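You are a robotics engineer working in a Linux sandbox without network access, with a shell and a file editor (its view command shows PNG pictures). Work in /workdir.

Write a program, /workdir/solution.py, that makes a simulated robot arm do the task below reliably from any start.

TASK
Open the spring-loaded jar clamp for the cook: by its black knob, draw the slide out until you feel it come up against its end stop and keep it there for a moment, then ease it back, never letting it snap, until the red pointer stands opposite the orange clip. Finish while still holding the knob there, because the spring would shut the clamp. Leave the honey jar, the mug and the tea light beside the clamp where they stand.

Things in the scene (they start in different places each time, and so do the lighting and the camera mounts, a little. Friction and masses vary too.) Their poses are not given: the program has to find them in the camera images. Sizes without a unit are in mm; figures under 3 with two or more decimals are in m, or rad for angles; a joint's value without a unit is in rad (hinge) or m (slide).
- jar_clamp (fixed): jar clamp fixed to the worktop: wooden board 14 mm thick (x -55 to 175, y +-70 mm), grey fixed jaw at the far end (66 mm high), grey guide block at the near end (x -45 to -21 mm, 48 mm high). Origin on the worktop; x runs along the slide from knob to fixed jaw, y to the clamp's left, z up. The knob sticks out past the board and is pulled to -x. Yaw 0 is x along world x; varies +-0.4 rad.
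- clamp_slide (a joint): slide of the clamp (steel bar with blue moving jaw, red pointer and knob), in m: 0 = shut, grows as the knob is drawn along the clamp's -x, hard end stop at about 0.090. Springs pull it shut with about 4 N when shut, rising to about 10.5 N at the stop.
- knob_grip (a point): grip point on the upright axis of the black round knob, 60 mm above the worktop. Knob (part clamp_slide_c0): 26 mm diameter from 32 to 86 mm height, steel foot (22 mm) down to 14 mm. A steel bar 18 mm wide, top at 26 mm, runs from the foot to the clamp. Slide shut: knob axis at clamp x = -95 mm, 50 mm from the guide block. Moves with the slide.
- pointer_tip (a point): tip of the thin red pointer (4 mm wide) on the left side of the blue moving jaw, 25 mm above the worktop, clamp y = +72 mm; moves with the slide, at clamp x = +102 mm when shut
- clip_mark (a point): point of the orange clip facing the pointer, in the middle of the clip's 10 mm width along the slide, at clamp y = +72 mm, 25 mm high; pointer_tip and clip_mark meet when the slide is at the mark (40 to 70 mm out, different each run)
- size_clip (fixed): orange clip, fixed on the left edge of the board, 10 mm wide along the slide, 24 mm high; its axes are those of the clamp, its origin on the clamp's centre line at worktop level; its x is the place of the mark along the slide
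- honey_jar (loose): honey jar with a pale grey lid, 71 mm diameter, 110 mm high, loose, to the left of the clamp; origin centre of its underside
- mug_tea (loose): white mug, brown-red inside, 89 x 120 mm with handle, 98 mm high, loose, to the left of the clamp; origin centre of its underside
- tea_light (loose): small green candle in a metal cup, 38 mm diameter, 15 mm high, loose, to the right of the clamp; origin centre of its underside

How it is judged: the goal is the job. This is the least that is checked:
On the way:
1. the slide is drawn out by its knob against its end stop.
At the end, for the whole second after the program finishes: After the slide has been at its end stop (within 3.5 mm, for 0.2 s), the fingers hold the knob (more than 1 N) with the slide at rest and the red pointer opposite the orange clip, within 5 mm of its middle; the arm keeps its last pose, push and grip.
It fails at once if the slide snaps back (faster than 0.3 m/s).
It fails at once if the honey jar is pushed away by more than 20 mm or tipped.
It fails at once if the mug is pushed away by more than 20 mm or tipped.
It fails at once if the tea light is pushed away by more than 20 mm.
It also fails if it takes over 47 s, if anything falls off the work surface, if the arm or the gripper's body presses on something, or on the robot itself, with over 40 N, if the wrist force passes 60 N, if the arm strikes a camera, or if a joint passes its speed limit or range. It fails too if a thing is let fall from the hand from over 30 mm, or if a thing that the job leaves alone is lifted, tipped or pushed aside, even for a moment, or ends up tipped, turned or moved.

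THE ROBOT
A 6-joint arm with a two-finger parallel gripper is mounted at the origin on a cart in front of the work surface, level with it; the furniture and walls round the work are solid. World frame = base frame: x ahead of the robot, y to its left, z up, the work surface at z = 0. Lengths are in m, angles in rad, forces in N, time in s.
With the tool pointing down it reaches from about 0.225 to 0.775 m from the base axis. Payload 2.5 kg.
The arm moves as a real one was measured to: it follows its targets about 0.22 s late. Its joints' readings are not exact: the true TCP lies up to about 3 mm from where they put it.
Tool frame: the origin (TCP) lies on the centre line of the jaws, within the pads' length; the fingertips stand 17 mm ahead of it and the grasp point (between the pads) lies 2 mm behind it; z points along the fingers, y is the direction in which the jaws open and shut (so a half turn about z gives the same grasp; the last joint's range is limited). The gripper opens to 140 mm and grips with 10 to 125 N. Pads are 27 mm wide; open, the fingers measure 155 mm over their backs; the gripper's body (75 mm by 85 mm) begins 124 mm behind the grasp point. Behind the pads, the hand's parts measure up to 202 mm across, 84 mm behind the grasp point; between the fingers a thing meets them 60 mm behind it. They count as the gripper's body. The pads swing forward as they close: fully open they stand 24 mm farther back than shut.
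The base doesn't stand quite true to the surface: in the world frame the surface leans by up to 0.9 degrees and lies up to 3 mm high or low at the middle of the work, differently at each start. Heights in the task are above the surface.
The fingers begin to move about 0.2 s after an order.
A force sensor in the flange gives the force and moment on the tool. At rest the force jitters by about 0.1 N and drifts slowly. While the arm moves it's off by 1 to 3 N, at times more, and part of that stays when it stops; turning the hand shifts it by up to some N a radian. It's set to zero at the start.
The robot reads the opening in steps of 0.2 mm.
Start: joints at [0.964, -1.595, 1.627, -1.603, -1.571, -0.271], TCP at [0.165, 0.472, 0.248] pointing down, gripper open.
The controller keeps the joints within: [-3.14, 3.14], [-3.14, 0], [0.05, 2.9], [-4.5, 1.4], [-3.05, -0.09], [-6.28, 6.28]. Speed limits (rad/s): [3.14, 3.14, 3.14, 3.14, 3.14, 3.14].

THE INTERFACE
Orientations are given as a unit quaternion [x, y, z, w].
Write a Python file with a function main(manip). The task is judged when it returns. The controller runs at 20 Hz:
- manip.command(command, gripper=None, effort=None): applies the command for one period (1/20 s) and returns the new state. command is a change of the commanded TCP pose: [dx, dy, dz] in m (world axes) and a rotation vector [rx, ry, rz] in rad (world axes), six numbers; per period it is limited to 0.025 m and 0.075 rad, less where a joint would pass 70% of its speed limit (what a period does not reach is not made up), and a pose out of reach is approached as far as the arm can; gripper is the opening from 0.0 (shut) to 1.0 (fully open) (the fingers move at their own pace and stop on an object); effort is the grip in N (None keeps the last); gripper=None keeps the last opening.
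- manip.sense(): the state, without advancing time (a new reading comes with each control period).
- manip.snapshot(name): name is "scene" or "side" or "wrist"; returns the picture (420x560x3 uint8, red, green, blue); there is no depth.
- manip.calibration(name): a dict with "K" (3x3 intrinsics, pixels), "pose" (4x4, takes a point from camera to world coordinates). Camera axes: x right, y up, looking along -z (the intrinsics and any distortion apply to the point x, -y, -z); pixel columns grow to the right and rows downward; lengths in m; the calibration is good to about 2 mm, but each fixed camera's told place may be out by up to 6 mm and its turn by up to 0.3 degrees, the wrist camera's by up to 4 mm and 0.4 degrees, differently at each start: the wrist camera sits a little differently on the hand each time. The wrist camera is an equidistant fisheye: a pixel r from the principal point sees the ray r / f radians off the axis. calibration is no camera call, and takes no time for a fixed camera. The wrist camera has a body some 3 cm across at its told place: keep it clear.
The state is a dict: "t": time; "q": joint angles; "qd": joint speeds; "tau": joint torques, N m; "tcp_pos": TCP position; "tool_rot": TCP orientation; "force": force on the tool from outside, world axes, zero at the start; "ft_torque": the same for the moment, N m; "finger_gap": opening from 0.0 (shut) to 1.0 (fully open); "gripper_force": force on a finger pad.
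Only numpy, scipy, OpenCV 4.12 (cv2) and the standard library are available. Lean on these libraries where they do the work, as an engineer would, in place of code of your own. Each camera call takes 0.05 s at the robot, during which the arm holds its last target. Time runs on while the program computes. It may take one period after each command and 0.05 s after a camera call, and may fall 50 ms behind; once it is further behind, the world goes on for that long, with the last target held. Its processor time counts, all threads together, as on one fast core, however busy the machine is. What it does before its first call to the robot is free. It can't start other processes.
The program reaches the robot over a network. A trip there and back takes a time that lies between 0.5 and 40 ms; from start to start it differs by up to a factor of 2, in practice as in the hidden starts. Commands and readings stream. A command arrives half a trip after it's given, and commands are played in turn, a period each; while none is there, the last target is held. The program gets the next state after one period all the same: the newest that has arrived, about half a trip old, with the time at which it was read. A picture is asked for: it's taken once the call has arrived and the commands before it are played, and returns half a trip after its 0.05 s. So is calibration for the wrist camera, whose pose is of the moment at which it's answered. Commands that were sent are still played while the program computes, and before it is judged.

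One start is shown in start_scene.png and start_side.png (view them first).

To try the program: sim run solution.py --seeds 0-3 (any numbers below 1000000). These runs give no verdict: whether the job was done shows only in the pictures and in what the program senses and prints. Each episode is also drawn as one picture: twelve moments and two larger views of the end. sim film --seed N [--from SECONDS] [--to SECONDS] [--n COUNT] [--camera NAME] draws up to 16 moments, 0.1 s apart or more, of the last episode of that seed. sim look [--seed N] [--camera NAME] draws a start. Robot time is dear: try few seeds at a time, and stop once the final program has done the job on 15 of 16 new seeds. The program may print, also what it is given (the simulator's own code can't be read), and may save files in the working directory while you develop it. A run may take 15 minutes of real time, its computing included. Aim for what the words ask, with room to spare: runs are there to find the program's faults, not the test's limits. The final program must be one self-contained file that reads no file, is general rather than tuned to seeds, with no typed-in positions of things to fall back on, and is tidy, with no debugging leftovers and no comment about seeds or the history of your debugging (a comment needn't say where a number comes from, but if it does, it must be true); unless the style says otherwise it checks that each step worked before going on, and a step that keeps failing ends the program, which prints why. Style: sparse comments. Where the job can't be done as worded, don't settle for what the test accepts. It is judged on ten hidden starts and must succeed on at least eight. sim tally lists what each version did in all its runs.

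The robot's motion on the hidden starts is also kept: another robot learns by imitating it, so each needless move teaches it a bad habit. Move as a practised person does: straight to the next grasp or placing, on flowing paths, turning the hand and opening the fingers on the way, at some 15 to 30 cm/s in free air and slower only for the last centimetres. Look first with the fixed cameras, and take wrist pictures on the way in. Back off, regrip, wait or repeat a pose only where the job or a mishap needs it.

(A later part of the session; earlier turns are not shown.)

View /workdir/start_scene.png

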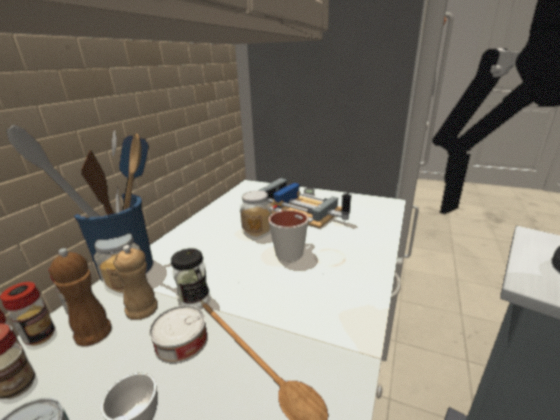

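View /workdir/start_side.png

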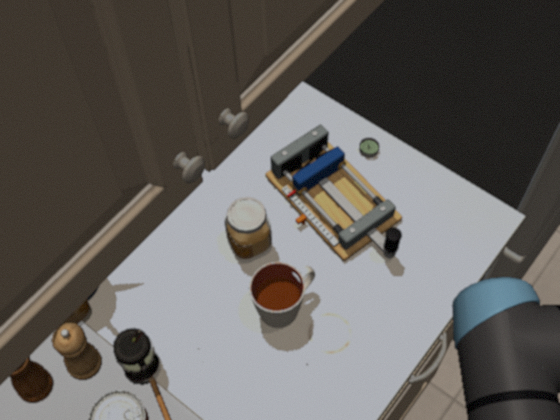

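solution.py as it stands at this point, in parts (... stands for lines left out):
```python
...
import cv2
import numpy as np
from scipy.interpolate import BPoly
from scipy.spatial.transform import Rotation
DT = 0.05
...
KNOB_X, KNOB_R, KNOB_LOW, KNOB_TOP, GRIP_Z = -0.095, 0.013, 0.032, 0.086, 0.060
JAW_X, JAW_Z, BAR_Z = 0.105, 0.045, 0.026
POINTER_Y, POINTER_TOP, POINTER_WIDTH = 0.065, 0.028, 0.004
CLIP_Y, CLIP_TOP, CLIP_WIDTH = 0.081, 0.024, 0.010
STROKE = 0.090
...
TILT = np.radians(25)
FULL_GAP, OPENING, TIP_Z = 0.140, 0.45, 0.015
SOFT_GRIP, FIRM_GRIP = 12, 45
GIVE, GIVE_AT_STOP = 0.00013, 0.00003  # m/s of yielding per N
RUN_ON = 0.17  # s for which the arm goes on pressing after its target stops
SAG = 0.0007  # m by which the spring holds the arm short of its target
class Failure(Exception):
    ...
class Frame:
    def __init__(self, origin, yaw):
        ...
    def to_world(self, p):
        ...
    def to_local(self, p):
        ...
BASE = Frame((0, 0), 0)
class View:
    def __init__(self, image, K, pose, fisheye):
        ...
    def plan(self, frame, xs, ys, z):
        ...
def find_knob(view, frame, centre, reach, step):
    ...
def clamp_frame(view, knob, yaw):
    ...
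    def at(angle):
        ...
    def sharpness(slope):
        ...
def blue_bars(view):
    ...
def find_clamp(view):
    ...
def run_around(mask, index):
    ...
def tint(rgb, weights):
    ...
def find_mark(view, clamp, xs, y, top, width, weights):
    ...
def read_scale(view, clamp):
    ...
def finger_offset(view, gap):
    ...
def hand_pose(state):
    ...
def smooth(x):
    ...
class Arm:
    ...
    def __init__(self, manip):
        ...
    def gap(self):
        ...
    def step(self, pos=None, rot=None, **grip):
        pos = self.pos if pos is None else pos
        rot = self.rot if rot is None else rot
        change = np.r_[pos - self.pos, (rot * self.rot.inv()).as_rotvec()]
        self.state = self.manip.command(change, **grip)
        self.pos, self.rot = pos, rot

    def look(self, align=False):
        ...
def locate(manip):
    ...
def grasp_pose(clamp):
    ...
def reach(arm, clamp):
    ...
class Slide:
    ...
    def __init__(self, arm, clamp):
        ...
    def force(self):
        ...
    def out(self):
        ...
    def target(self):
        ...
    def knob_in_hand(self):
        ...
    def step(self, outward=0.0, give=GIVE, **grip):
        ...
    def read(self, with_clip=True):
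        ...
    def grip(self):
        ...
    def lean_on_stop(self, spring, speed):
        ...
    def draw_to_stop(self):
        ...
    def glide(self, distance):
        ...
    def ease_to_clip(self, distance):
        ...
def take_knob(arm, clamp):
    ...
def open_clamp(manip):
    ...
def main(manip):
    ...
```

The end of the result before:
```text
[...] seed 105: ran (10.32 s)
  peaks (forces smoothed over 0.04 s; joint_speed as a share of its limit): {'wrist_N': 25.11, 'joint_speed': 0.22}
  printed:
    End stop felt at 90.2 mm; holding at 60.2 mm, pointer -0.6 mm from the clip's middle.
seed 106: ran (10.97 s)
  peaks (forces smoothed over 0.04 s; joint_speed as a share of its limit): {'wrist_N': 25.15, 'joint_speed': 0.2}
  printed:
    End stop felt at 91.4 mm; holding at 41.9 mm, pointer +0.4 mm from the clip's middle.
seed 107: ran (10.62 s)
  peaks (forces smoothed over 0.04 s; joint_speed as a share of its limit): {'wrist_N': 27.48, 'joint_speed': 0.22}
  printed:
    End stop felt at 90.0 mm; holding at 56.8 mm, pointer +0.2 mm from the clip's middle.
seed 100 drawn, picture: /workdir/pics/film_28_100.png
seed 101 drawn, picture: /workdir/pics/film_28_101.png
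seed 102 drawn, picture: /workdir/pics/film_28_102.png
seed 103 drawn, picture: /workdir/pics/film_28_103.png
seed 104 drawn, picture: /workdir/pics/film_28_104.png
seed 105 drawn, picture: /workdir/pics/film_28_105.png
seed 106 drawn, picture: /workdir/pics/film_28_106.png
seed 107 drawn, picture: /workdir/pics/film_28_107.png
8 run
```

```bash
cd /workdir; sim run solution.py --seeds 108-115; python3 - <<'E'
import cv2,glob,numpy as np
W=[];S=[]
for s in range(100,116):
    im=cv2.imread(glob.glob(f'/workdir/pics/film_*_{s}.png')[0])
    w=cv2.resize(im[745:845,220:345],None,fx=4,fy=4,interpolation=cv2.INTER_CUBIC);cv2.putText(w,str(s),(5,25),0,.9,(0,0,255),2);W.append(w)
    S.append(im[675:,600:][30:430,50:550])
for n,T in (('a',W),('b',S)): cv2.imwrite(f'/workdir/{n}.png',np.vstack([np.hstack(T[i:i+4]) for i in range(0,16,4)]))
E
```

View /workdir/a.png

View /workdir/b.png

```text
seed 108: ran (10.22 s)
  peaks (forces smoothed over 0.04 s; joint_speed as a share of its limit): {'wrist_N': 22.62, 'joint_speed': 0.24}
  printed:
    End stop felt at 91.2 mm; holding at 63.5 mm, pointer +0.8 mm from the clip's middle.
seed 109: ran (10.42 s)
  peaks (forces smoothed over 0.04 s; joint_speed as a share of its limit): {'wrist_N': 24.18, 'joint_speed': 0.28}
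  printed:
    End stop felt at 91.0 mm; holding at 53.8 mm, pointer +0.0 mm from the clip's middle.
seed 110: ran (10.27 s)
  peaks (forces smoothed over 0.04 s; joint_speed as a share of its limit): {'wrist_N': 24.96, 'joint_speed': 0.2}
  printed:
    End stop felt at 91.6 mm; holding at 64.2 mm, pointer +0.0 mm from the clip's middle.
seed 111: ran (10.77 s)
  peaks (forces smoothed over 0.04 s; joint_speed as a share of its limit): {'wrist_N': 28.08, 'joint_speed': 0.23}
  printed:
    End stop felt at 89.8 mm; holding at 49.7 mm, pointer -1.0 mm from the clip's middle.
seed 112: ran (10.07 s)
  peaks (forces smoothed over 0.04 s; joint_speed as a share of its limit): {'wrist_N': 18.93, 'joint_speed': 0.34}
  printed:
    End stop felt at 91.4 mm; holding at 68.2 mm, pointer +1.2 mm from the clip's middle.
seed 113: ran (10.57 s)
  peaks (forces smoothed over 0.04 s; joint_speed as a share of its limit): {'wrist_N': 31.32, 'joint_speed': 0.23}
  printed:
    End stop felt at 90.6 mm; holding at 58.4 mm, pointer -0.8 mm from the clip's middle.
seed 114: ran (10.76 s)
  peaks (forces smoothed over 0.04 s; joint_speed as a share of its limit): {'wrist_N': 27.27, 'joint_speed': 0.23}
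  printed:
    End stop felt at 91.2 mm; holding at 52.6 mm, pointer +0.8 mm from the clip's middle.
seed 115: ran (10.27 s)
  peaks (forces smoothed over 0.04 s; joint_speed as a share of its limit): {'wrist_N': 25.31, 'joint_speed': 0.23}
  printed:
    End stop felt at 89.6 mm; holding at 70.9 mm, pointer +0.2 mm from the clip's middle.
seed 108 drawn, picture: /workdir/pics/film_36_108.png
seed 109 drawn, picture: /workdir/pics/film_36_109.png
seed 110 drawn, picture: /workdir/pics/film_36_110.png
seed 111 drawn, picture: /workdir/pics/film_36_111.png
seed 112 drawn, picture: /workdir/pics/film_36_112.png
seed 113 drawn, picture: /workdir/pics/film_36_113.png
seed 114 drawn, picture: /workdir/pics/film_36_114.png
seed 115 drawn, picture: /workdir/pics/film_36_115.png
8 run
```

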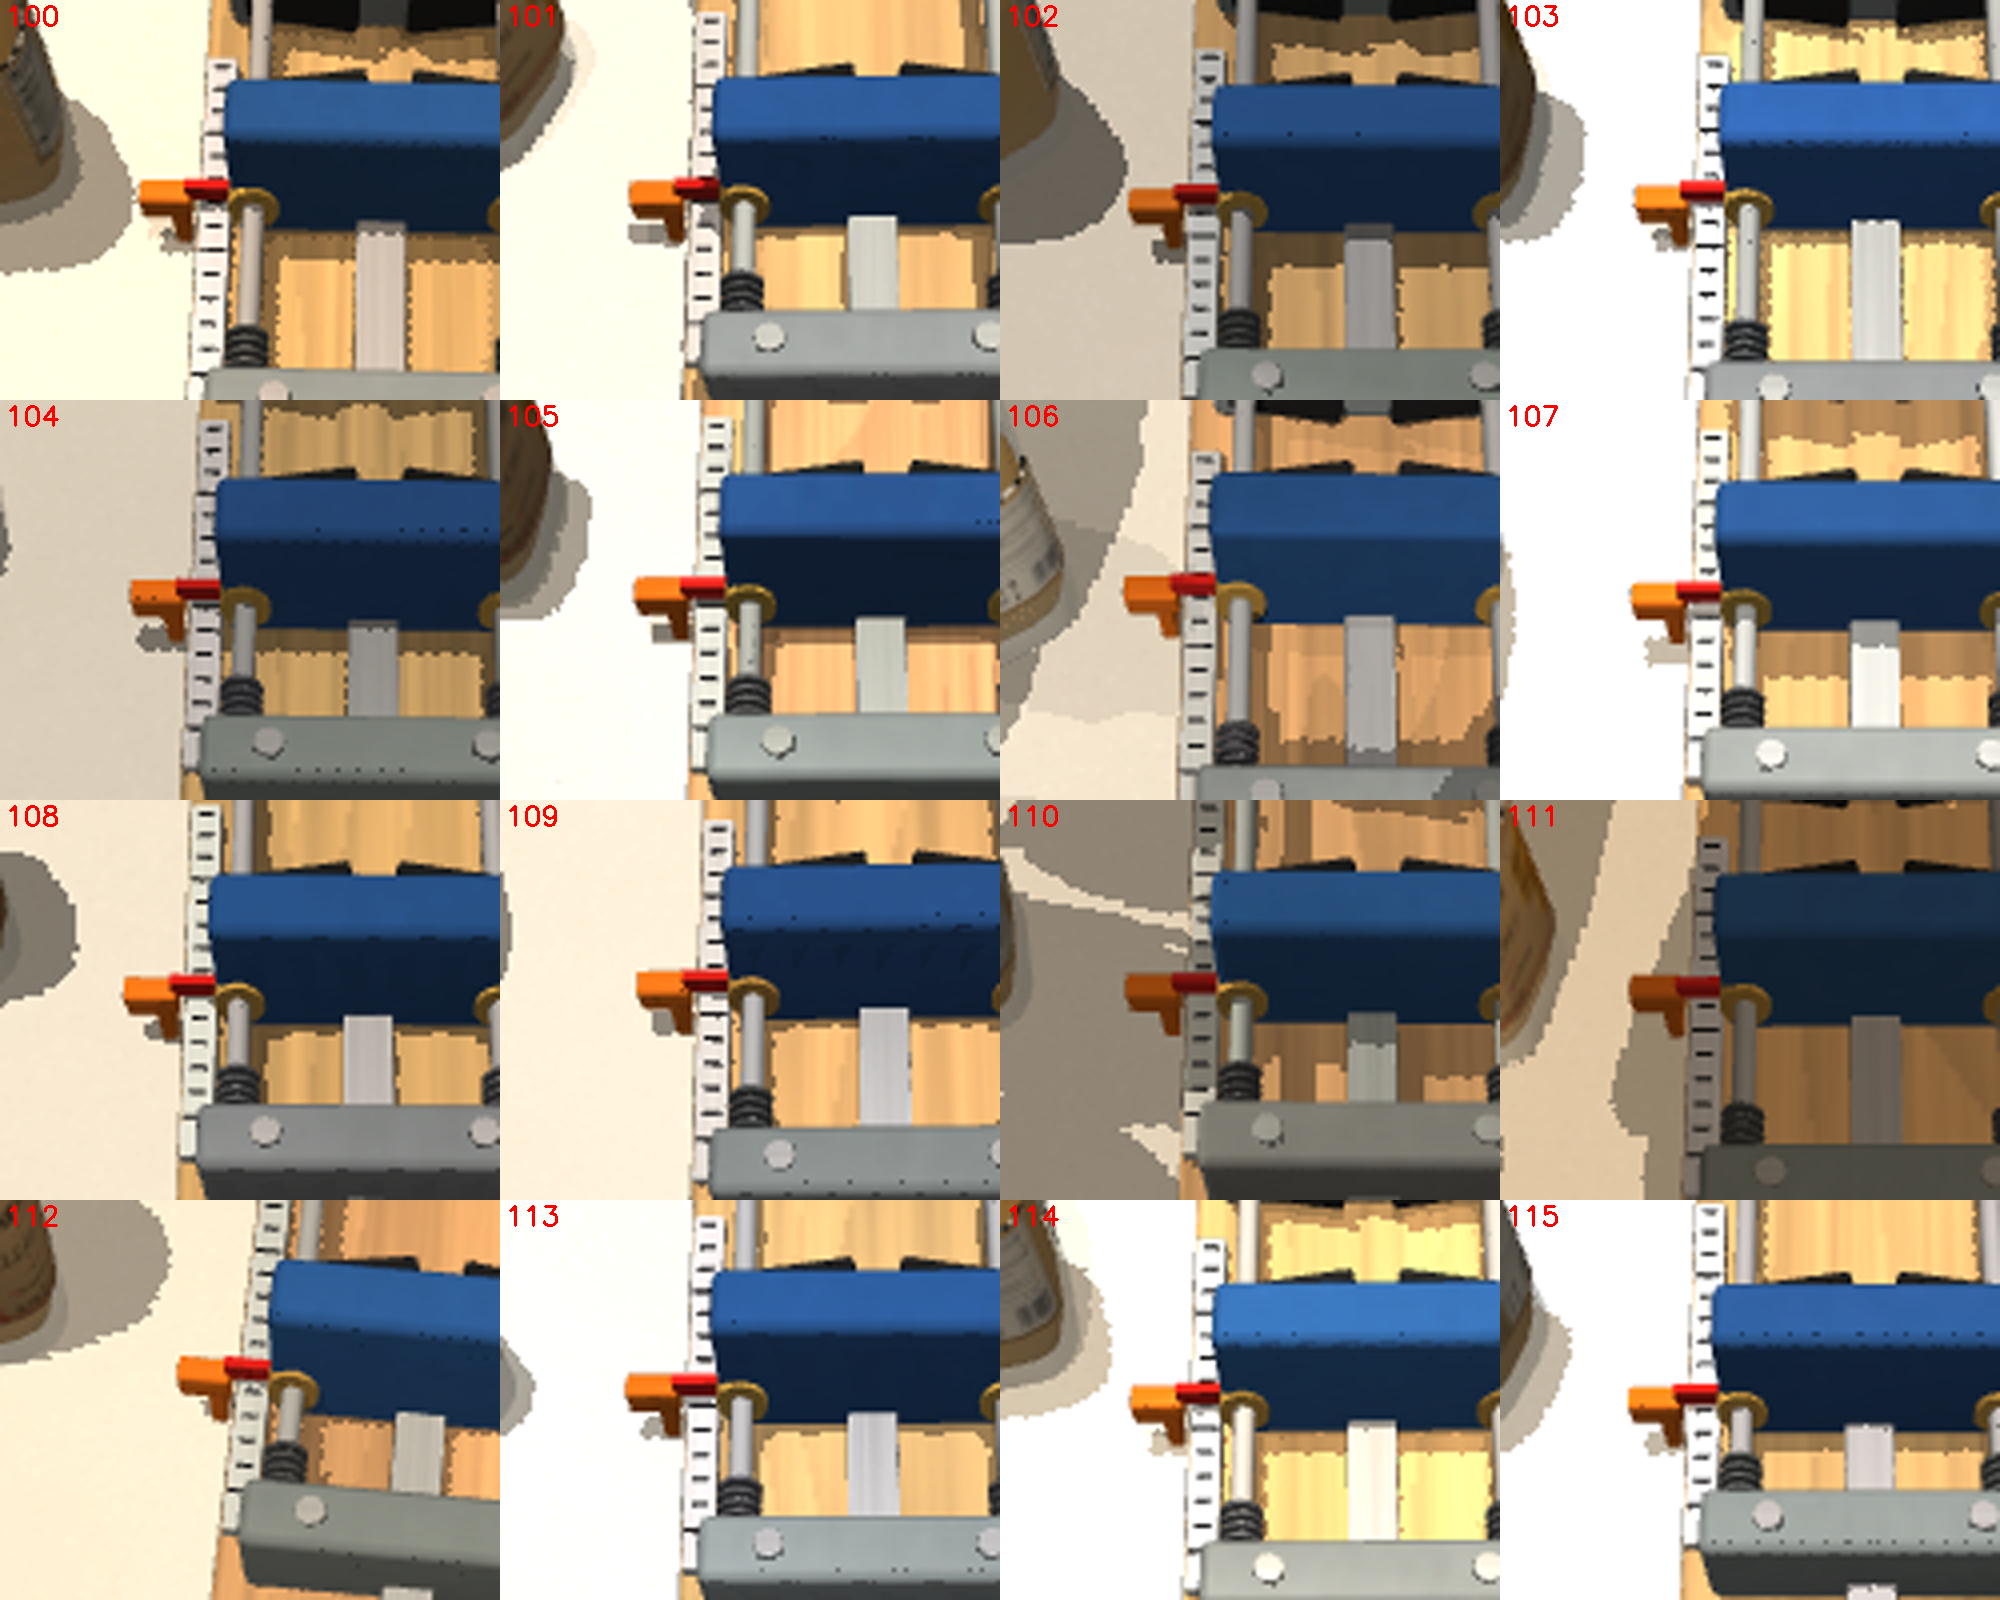

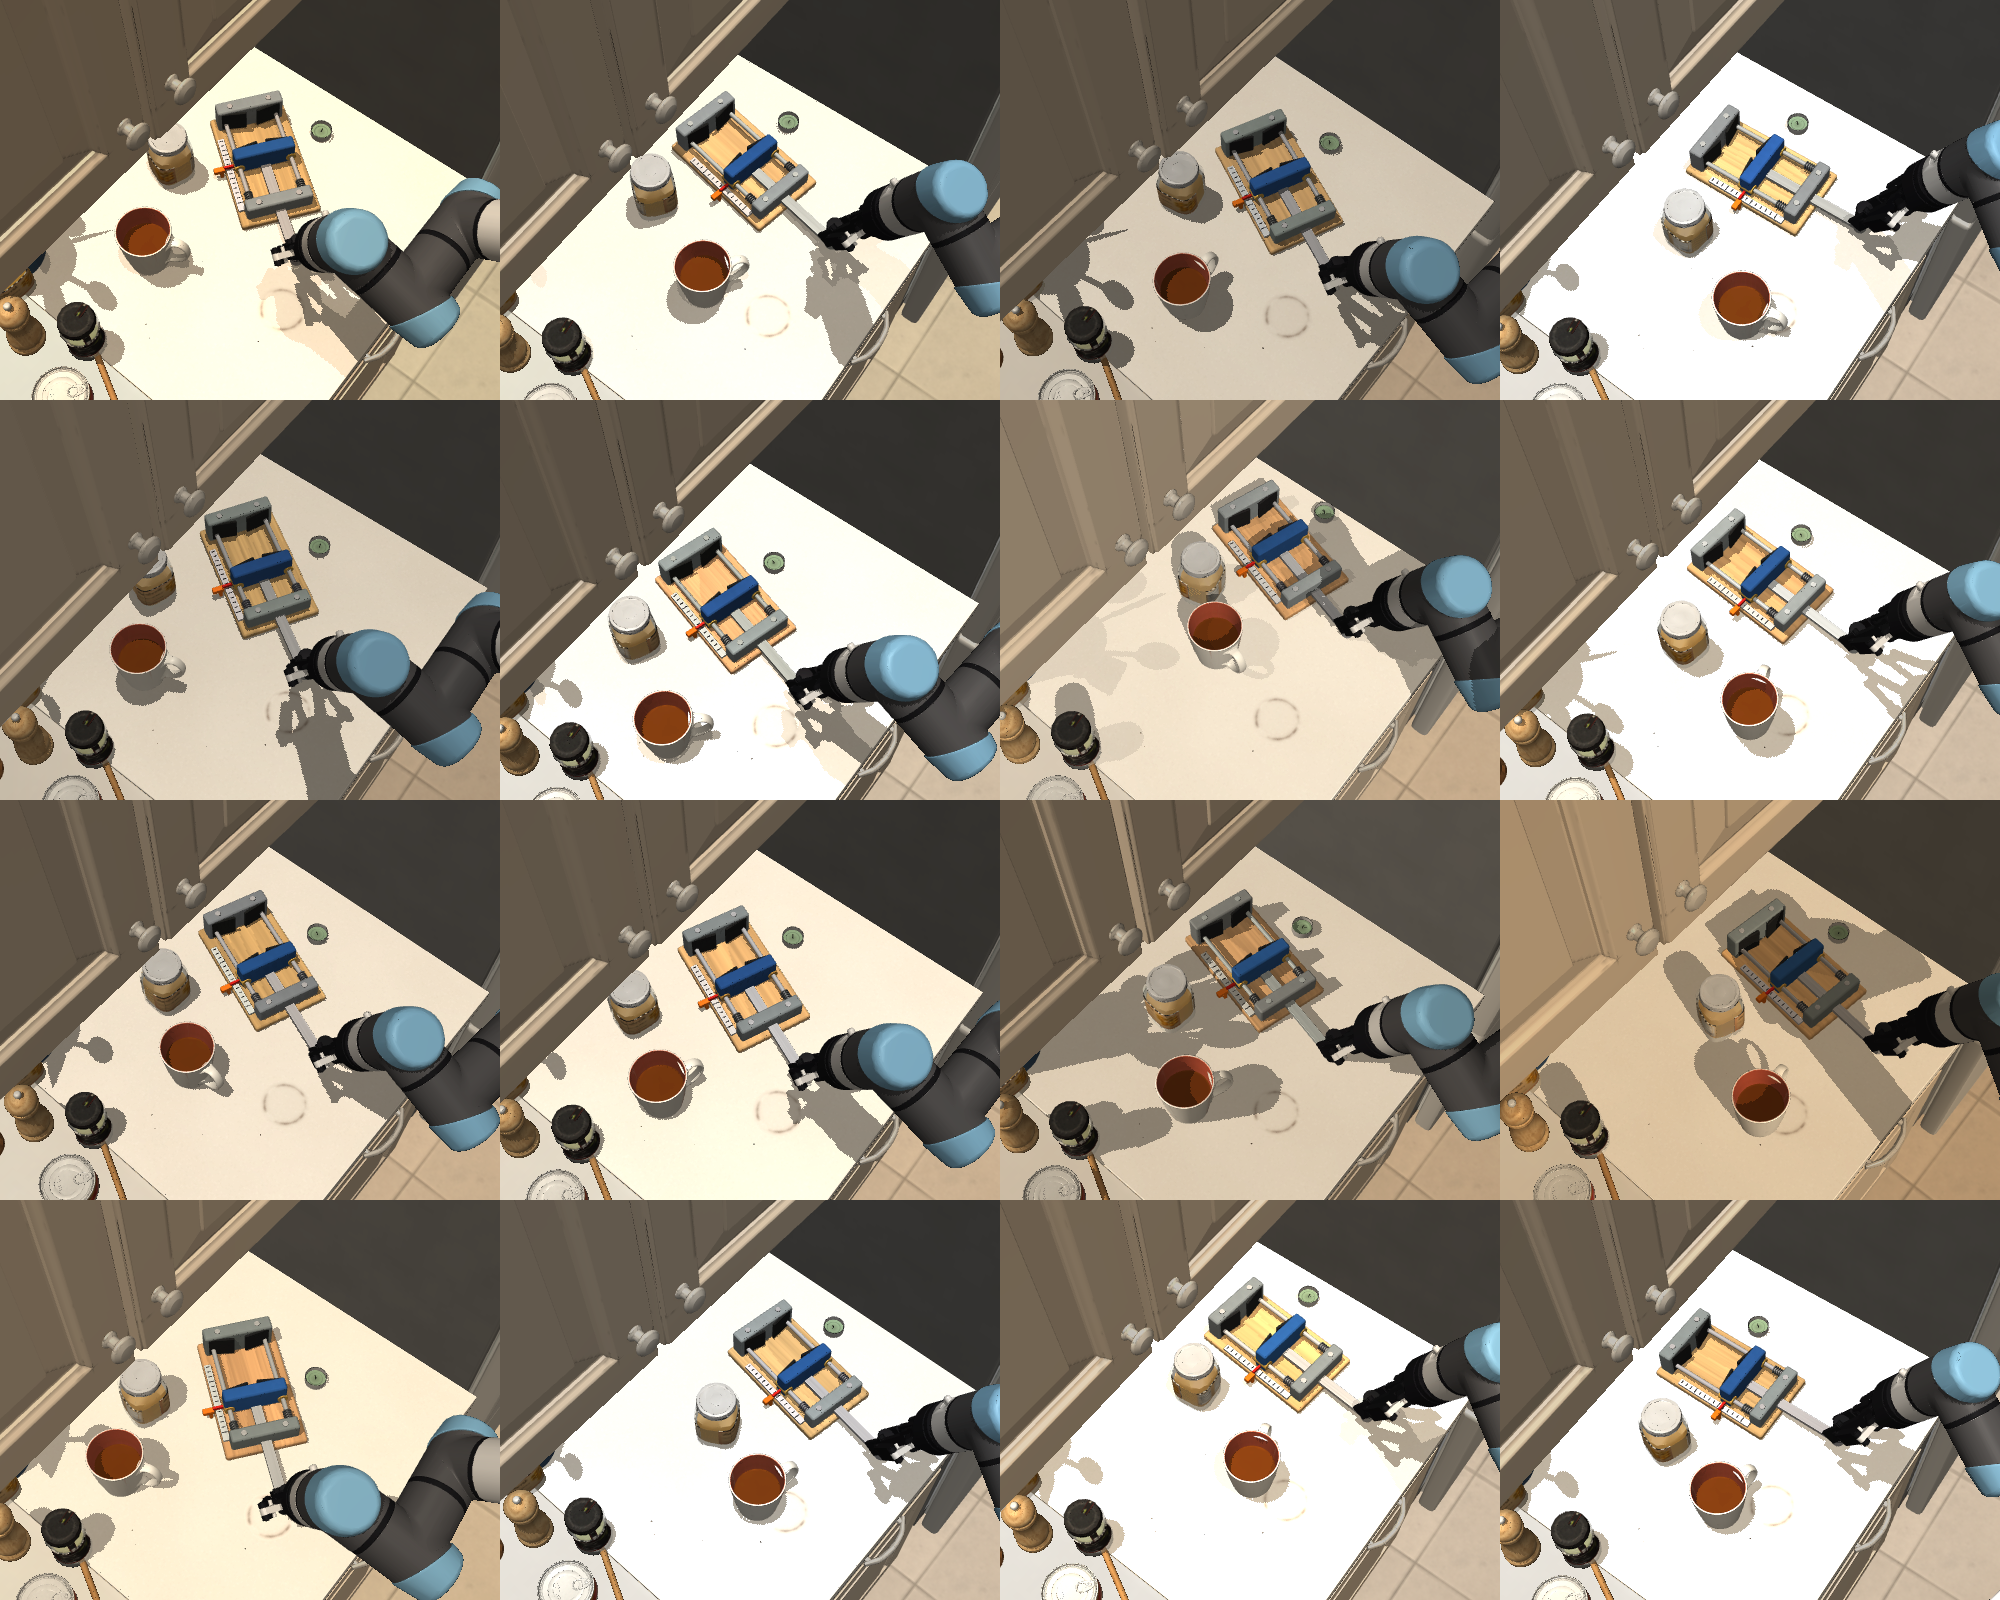

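```bash
cd /workdir; python3 - <<'E'
import numpy as np
from scipy.interpolate import BPoly
from solution import *
p0=np.array([.165,.472,.248]);r0=Rotation.from_quat([.8153,.579,0,0])
for k,yaw in (((.53,.2),-.4),((.55,.17),-.38),((.56,.15),-.3),((.55,.1),.4)):
    c=Frame(np.array(k)+.095*np.array([np.cos(yaw),np.sin(yaw)]),yaw);g,r=grasp_pose(c);b=r.apply([0,0,-.2])
    cu=BPoly(np.array([p0,(p0+g+b)/2,g+b,g+b/2,g])[:,None],[0,1])(np.linspace(0,1,200));arc=np.r_[0,np.cumsum(np.linalg.norm(np.diff(cu,axis=0),axis=1))]
    A=(r*r0.inv()).magnitude();d=v=0;a=[0]
    while d<arc[-1]:
        v=min(v+.035,.28,.03+2*(arc[-1]-d));d=min(d+v*DT,arc[-1]);a.append(A*smooth(d/(.75*arc[-1])))
    s=np.diff(a);low=cu[cu[:,2]<.15]
    print(k,yaw,'peak step %.3f lost %.1f deg'%(s.max(),np.degrees(np.maximum(s-.075,0).sum())),'TCP below 0.15 m within %.3f of knob'%np.linalg.norm(low[:,:2]-g[:2],axis=1).max())
E
sim film --seed 114 --n 8 --camera side
```

```text
(0.53, 0.2) -0.4 peak step 0.088 lost 5.6 deg TCP below 0.15 m within 0.054 of knob
(0.55, 0.17) -0.38 peak step 0.082 lost 2.4 deg TCP below 0.15 m within 0.055 of knob
(0.56, 0.15) -0.3 peak step 0.076 lost 0.1 deg TCP below 0.15 m within 0.055 of knob
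(0.55, 0.1) 0.4 peak step 0.041 lost 0.0 deg TCP below 0.15 m within 0.049 of knob
picture: /workdir/pics/part_0_114.png
```

```bash
cd /workdir; python3 - <<'E'
s=open('solution.py').read()
s=s.replace('''        rot = self.rot if rot is None else rot
        change = np.r_[pos - self.pos, (rot * self.rot.inv()).as_rotvec()]
        self.state = self.manip.command(change, **grip)
        self.pos, self.rot = pos, rot
''','''        turn = np.zeros(3) if rot is None else (rot * self.rot.inv()).as_rotvec()
        turn *= MAX_TURN / max(np.linalg.norm(turn), MAX_TURN)
        self.state = self.manip.command(np.r_[pos - self.pos, turn], **grip)
        self.pos, self.rot = pos, Rotation.from_rotvec(turn) * self.rot
''')
s=s.replace("DT = 0.05\n","DT, MAX_TURN = 0.05, 0.074\n")
open('solution.py','w').write(s)
E
sim run solution.py --seeds 112,200-215 | grep -v drawn; python3 - <<'E'
import cv2,glob,numpy as np,os
W=[];S=[]
for s in [112]+list(range(200,216)):
    im=cv2.imread(max(glob.glob(f'/workdir/pics/film_*_{s}.png'),key=os.path.getmtime))
    w=cv2.resize(im[745:845,220:345],(375,300),interpolation=cv2.INTER_CUBIC);cv2.putText(w,str(s),(5,25),0,.9,(0,0,255),2)
    W.append(np.vstack([w,cv2.resize(im[675:,600:][30:430,50:550],(375,300),interpolation=cv2.INTER_AREA)]))
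W.append(W[0]*0)
cv2.imwrite('/workdir/a.png',np.vstack([np.hstack(W[i:i+6]) for i in range(0,18,6)]))
E
```

View /workdir/a.png

View /workdir/pics/part_0_114.png

```text
seed 112: ran (10.07 s)
  peaks (forces smoothed over 0.04 s; joint_speed as a share of its limit): {'wrist_N': 19.74, 'joint_speed': 0.36}
  printed:
    End stop felt at 91.6 mm; holding at 68.2 mm, pointer +1.0 mm from the clip's middle.
seed 200: ran (10.46 s)
  peaks (forces smoothed over 0.04 s; joint_speed as a share of its limit): {'wrist_N': 22.58, 'joint_speed': 0.32}
  printed:
    End stop felt at 91.8 mm; holding at 53.5 mm, pointer +1.0 mm from the clip's middle.
seed 201: ran (10.71 s)
  peaks (forces smoothed over 0.04 s; joint_speed as a share of its limit): {'wrist_N': 26.81, 'joint_speed': 0.2}
  printed:
    End stop felt at 91.0 mm; holding at 49.2 mm, pointer +1.6 mm from the clip's middle.
seed 202: ran (10.41 s)
  peaks (forces smoothed over 0.04 s; joint_speed as a share of its limit): {'wrist_N': 28.27, 'joint_speed': 0.22}
  printed:
    End stop felt at 89.8 mm; holding at 61.6 mm, pointer +0.8 mm from the clip's middle.
seed 203: ran (10.32 s)
  peaks (forces smoothed over 0.04 s; joint_speed as a share of its limit): {'wrist_N': 23.12, 'joint_speed': 0.26}
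  printed:
    End stop felt at 91.2 mm; holding at 61.4 mm, pointer +0.6 mm from the clip's middle.
seed 204: ran (10.02 s)
  peaks (forces smoothed over 0.04 s; joint_speed as a share of its limit): {'wrist_N': 21.84, 'joint_speed': 0.32}
  printed:
    End stop felt at 90.6 mm; holding at 70.8 mm, pointer +0.6 mm from the clip's middle.
seed 205: ran (10.42 s)
  peaks (forces smoothed over 0.04 s; joint_speed as a share of its limit): {'wrist_N': 22.53, 'joint_speed': 0.26}
  printed:
    End stop felt at 91.0 mm; holding at 59.0 mm, pointer -0.4 mm from the clip's middle.
seed 206: ran (10.82 s)
  peaks (forces smoothed over 0.04 s; joint_speed as a share of its limit): {'wrist_N': 25.81, 'joint_speed': 0.23}
  printed:
    End stop felt at 91.6 mm; holding at 43.5 mm, pointer +1.4 mm from the clip's middle.
seed 207: ran (10.86 s)
  peaks (forces smoothed over 0.04 s; joint_speed as a share of its limit): {'wrist_N': 29.04, 'joint_speed': 0.21}
  printed:
    End stop felt at 89.4 mm; holding at 48.2 mm, pointer -1.2 mm from the clip's middle.
seed 208: ran (10.82 s)
  peaks (forces smoothed over 0.04 s; joint_speed as a share of its limit): {'wrist_N': 24.22, 'joint_speed': 0.2}
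  printed:
    End stop felt at 90.4 mm; holding at 44.3 mm, pointer -1.0 mm from the clip's middle.
seed 209: ran (10.22 s)
  peaks (forces smoothed over 0.04 s; joint_speed as a share of its limit): {'wrist_N': 22.49, 'joint_speed': 0.35}
  printed:
    End stop felt at 89.8 mm; holding at 68.2 mm, pointer -0.4 mm from the clip's middle.
seed 210: ran (10.16 s)
  peaks (forces smoothed over 0.04 s; joint_speed as a share of its limit): {'wrist_N': 25.19, 'joint_speed': 0.21}
  printed:
    End stop felt at 90.0 mm; holding at 70.8 mm, pointer +0.4 mm from the clip's middle.
seed 211: ran (10.37 s)
  peaks (forces smoothed over 0.04 s; joint_speed as a share of its limit): {'wrist_N': 25.19, 'joint_speed': 0.21}
  printed:
    End stop felt at 90.4 mm; holding at 61.3 mm, pointer +0.4 mm from the clip's middle.
seed 212: ran (10.37 s)
  peaks (forces smoothed over 0.04 s; joint_speed as a share of its limit): {'wrist_N': 29.87, 'joint_speed': 0.24}
  printed:
    End stop felt at 91.2 mm; holding at 66.1 mm, pointer +0.4 mm from the clip's middle.
seed 213: ran (10.27 s)
  peaks (forces smoothed over 0.04 s; joint_speed as a share of its limit): {'wrist_N': 24.08, 'joint_speed': 0.23}
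  printed:
    End stop felt at 90.8 mm; holding at 59.8 mm, pointer +0.0 mm from the clip's middle.
seed 214: ran (10.57 s)
  peaks (forces smoothed over 0.04 s; joint_speed as a share of its limit): {'wrist_N': 26.8, 'joint_speed': 0.26}
  printed:
    End stop felt at 91.2 mm; holding at 56.8 mm, pointer +0.6 mm from the clip's middle.
seed 215: ran (10.97 s)
  peaks (forces smoothed over 0.04 s; joint_speed as a share of its limit): {'wrist_N': 25.87, 'joint_speed': 0.25}
  printed:
    End stop felt at 89.6 mm; holding at 55.6 mm, pointer +0.2 mm from the clip's middle.
17 run
```

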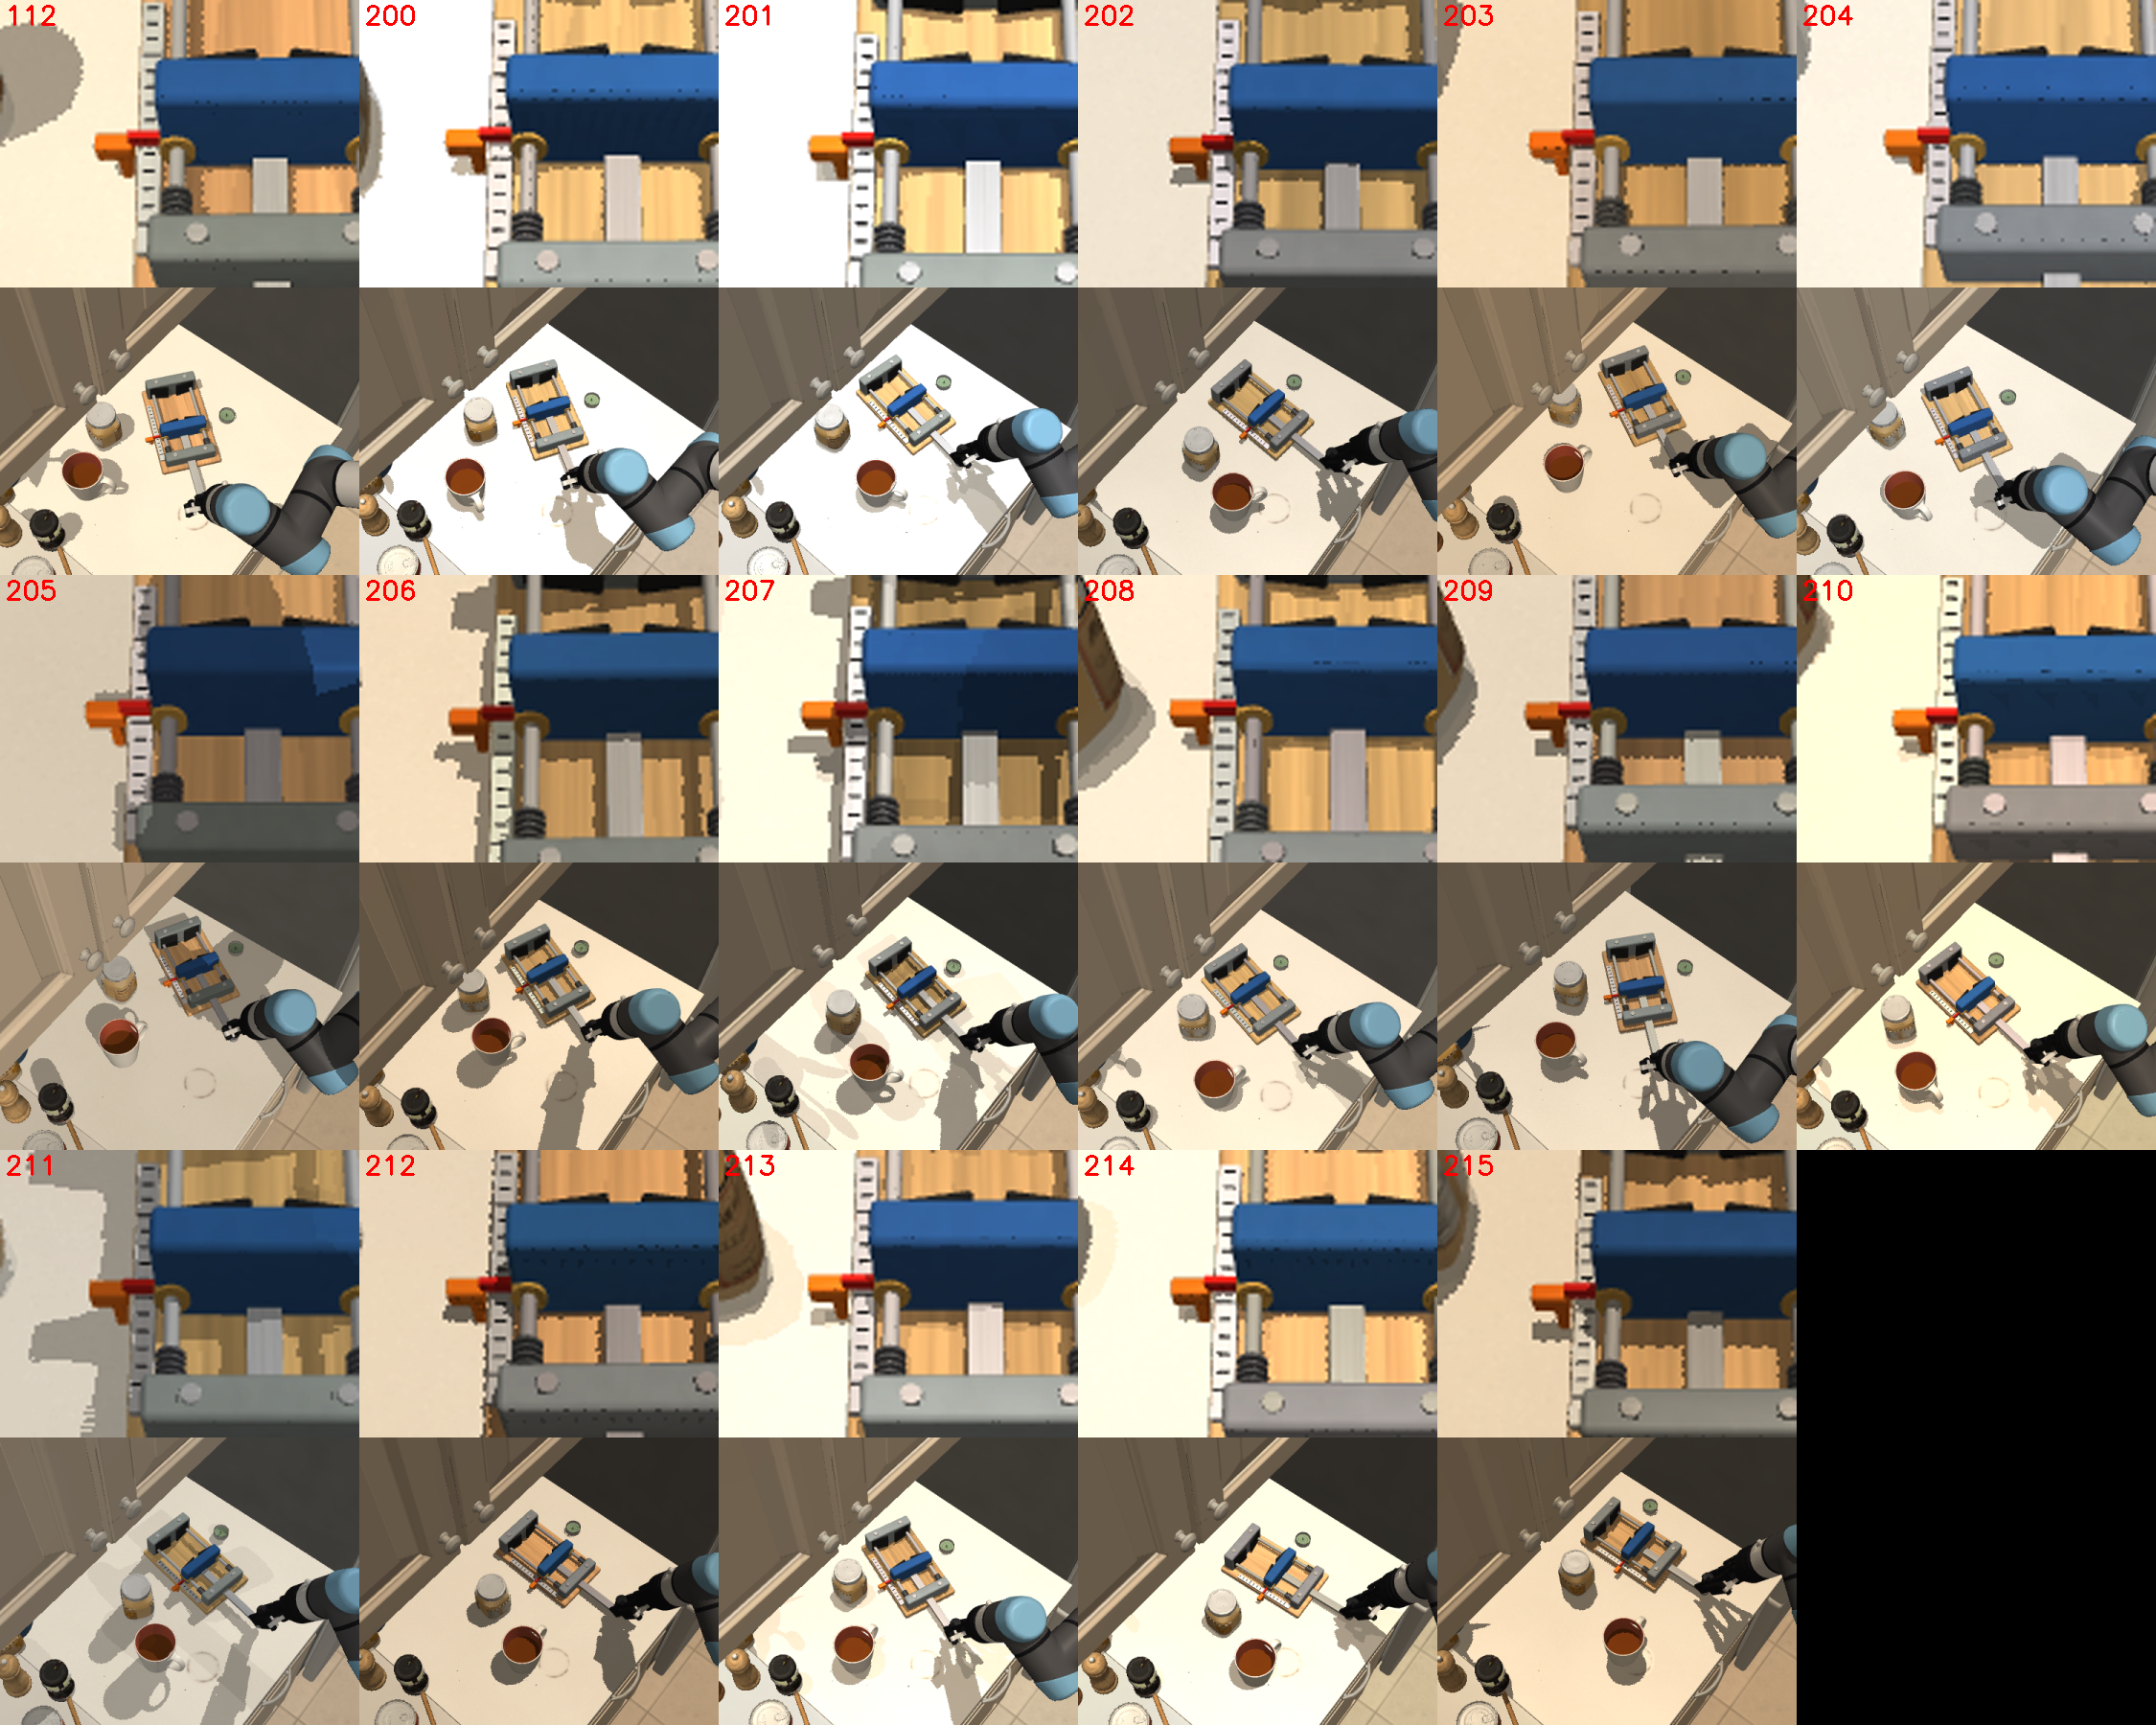

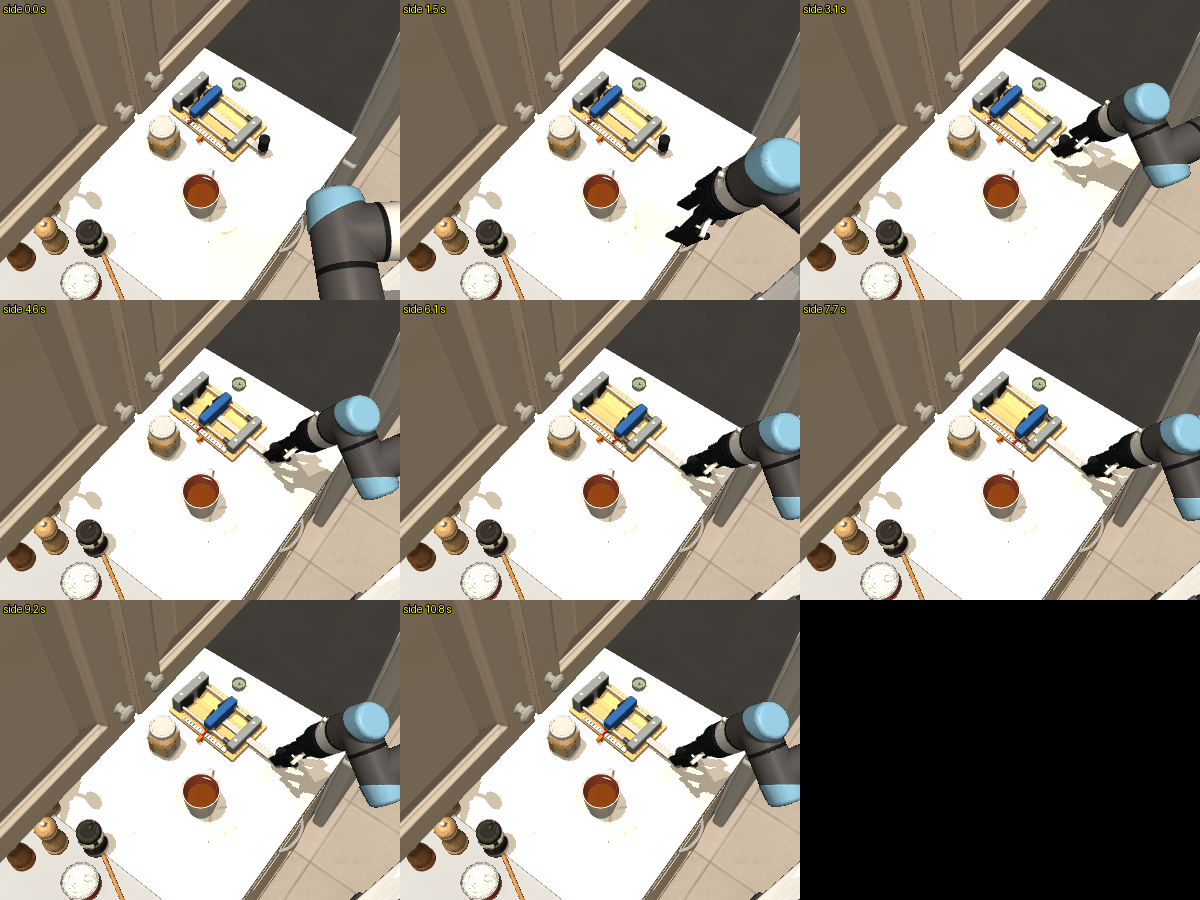

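```bash
cd /workdir; rm -rf dev.py probe.py pr.py inj.py mot.py vis.py tmpmod.py wrap.py show.py v?.py a.png b.png data __pycache__; sim tally | tail -15; ls
```

```text
version 1, probe.py: 6 runs, on seeds 0-5; peak wrist force 0 N, highest fall 0 mm, largest shift of a thing to be left alone 0 mm
version 2, dev.py: 1 runs, on seeds 0; peak wrist force 48 N, highest fall 0 mm, largest shift of a thing to be left alone 0 mm
version 3, probe.py: 1 runs, on seeds 0; peak wrist force 1 N, highest fall 0 mm, largest shift of a thing to be left alone 0 mm
version 4, dev.py: 2 runs, on seeds 1-2; peak wrist force 39 N, highest fall 0 mm, largest shift of a thing to be left alone 0 mm
version 5, dev.py: 4 runs, on seeds 1,3-5; peak wrist force 52 N, highest fall 0 mm, largest shift of a thing to be left alone 0 mm
version 6, dev.py: 4 runs, on seeds 3,6-8; peak wrist force 31 N, highest fall 0 mm, largest shift of a thing to be left alone 0 mm
version 7, probe.py: 1 runs, on seeds 6; peak wrist force 24 N, highest fall 0 mm, largest shift of a thing to be left alone 0 mm
version 8, probe.py: 1 runs, on seeds 0; peak wrist force 1 N, highest fall 0 mm, largest shift of a thing to be left alone 0 mm
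version 9, solution.py: 16 runs, on seeds 100-115; peak wrist force 31 N, highest fall 0 mm, largest shift of a thing to be left alone 0 mm
version 10, solution.py as it stands: 17 runs, on seeds 112,200-215; peak wrist force 30 N, highest fall 0 mm, largest shift of a thing to be left alone 0 mm
pics
solution.py
start_scene.png
start_side.png
```

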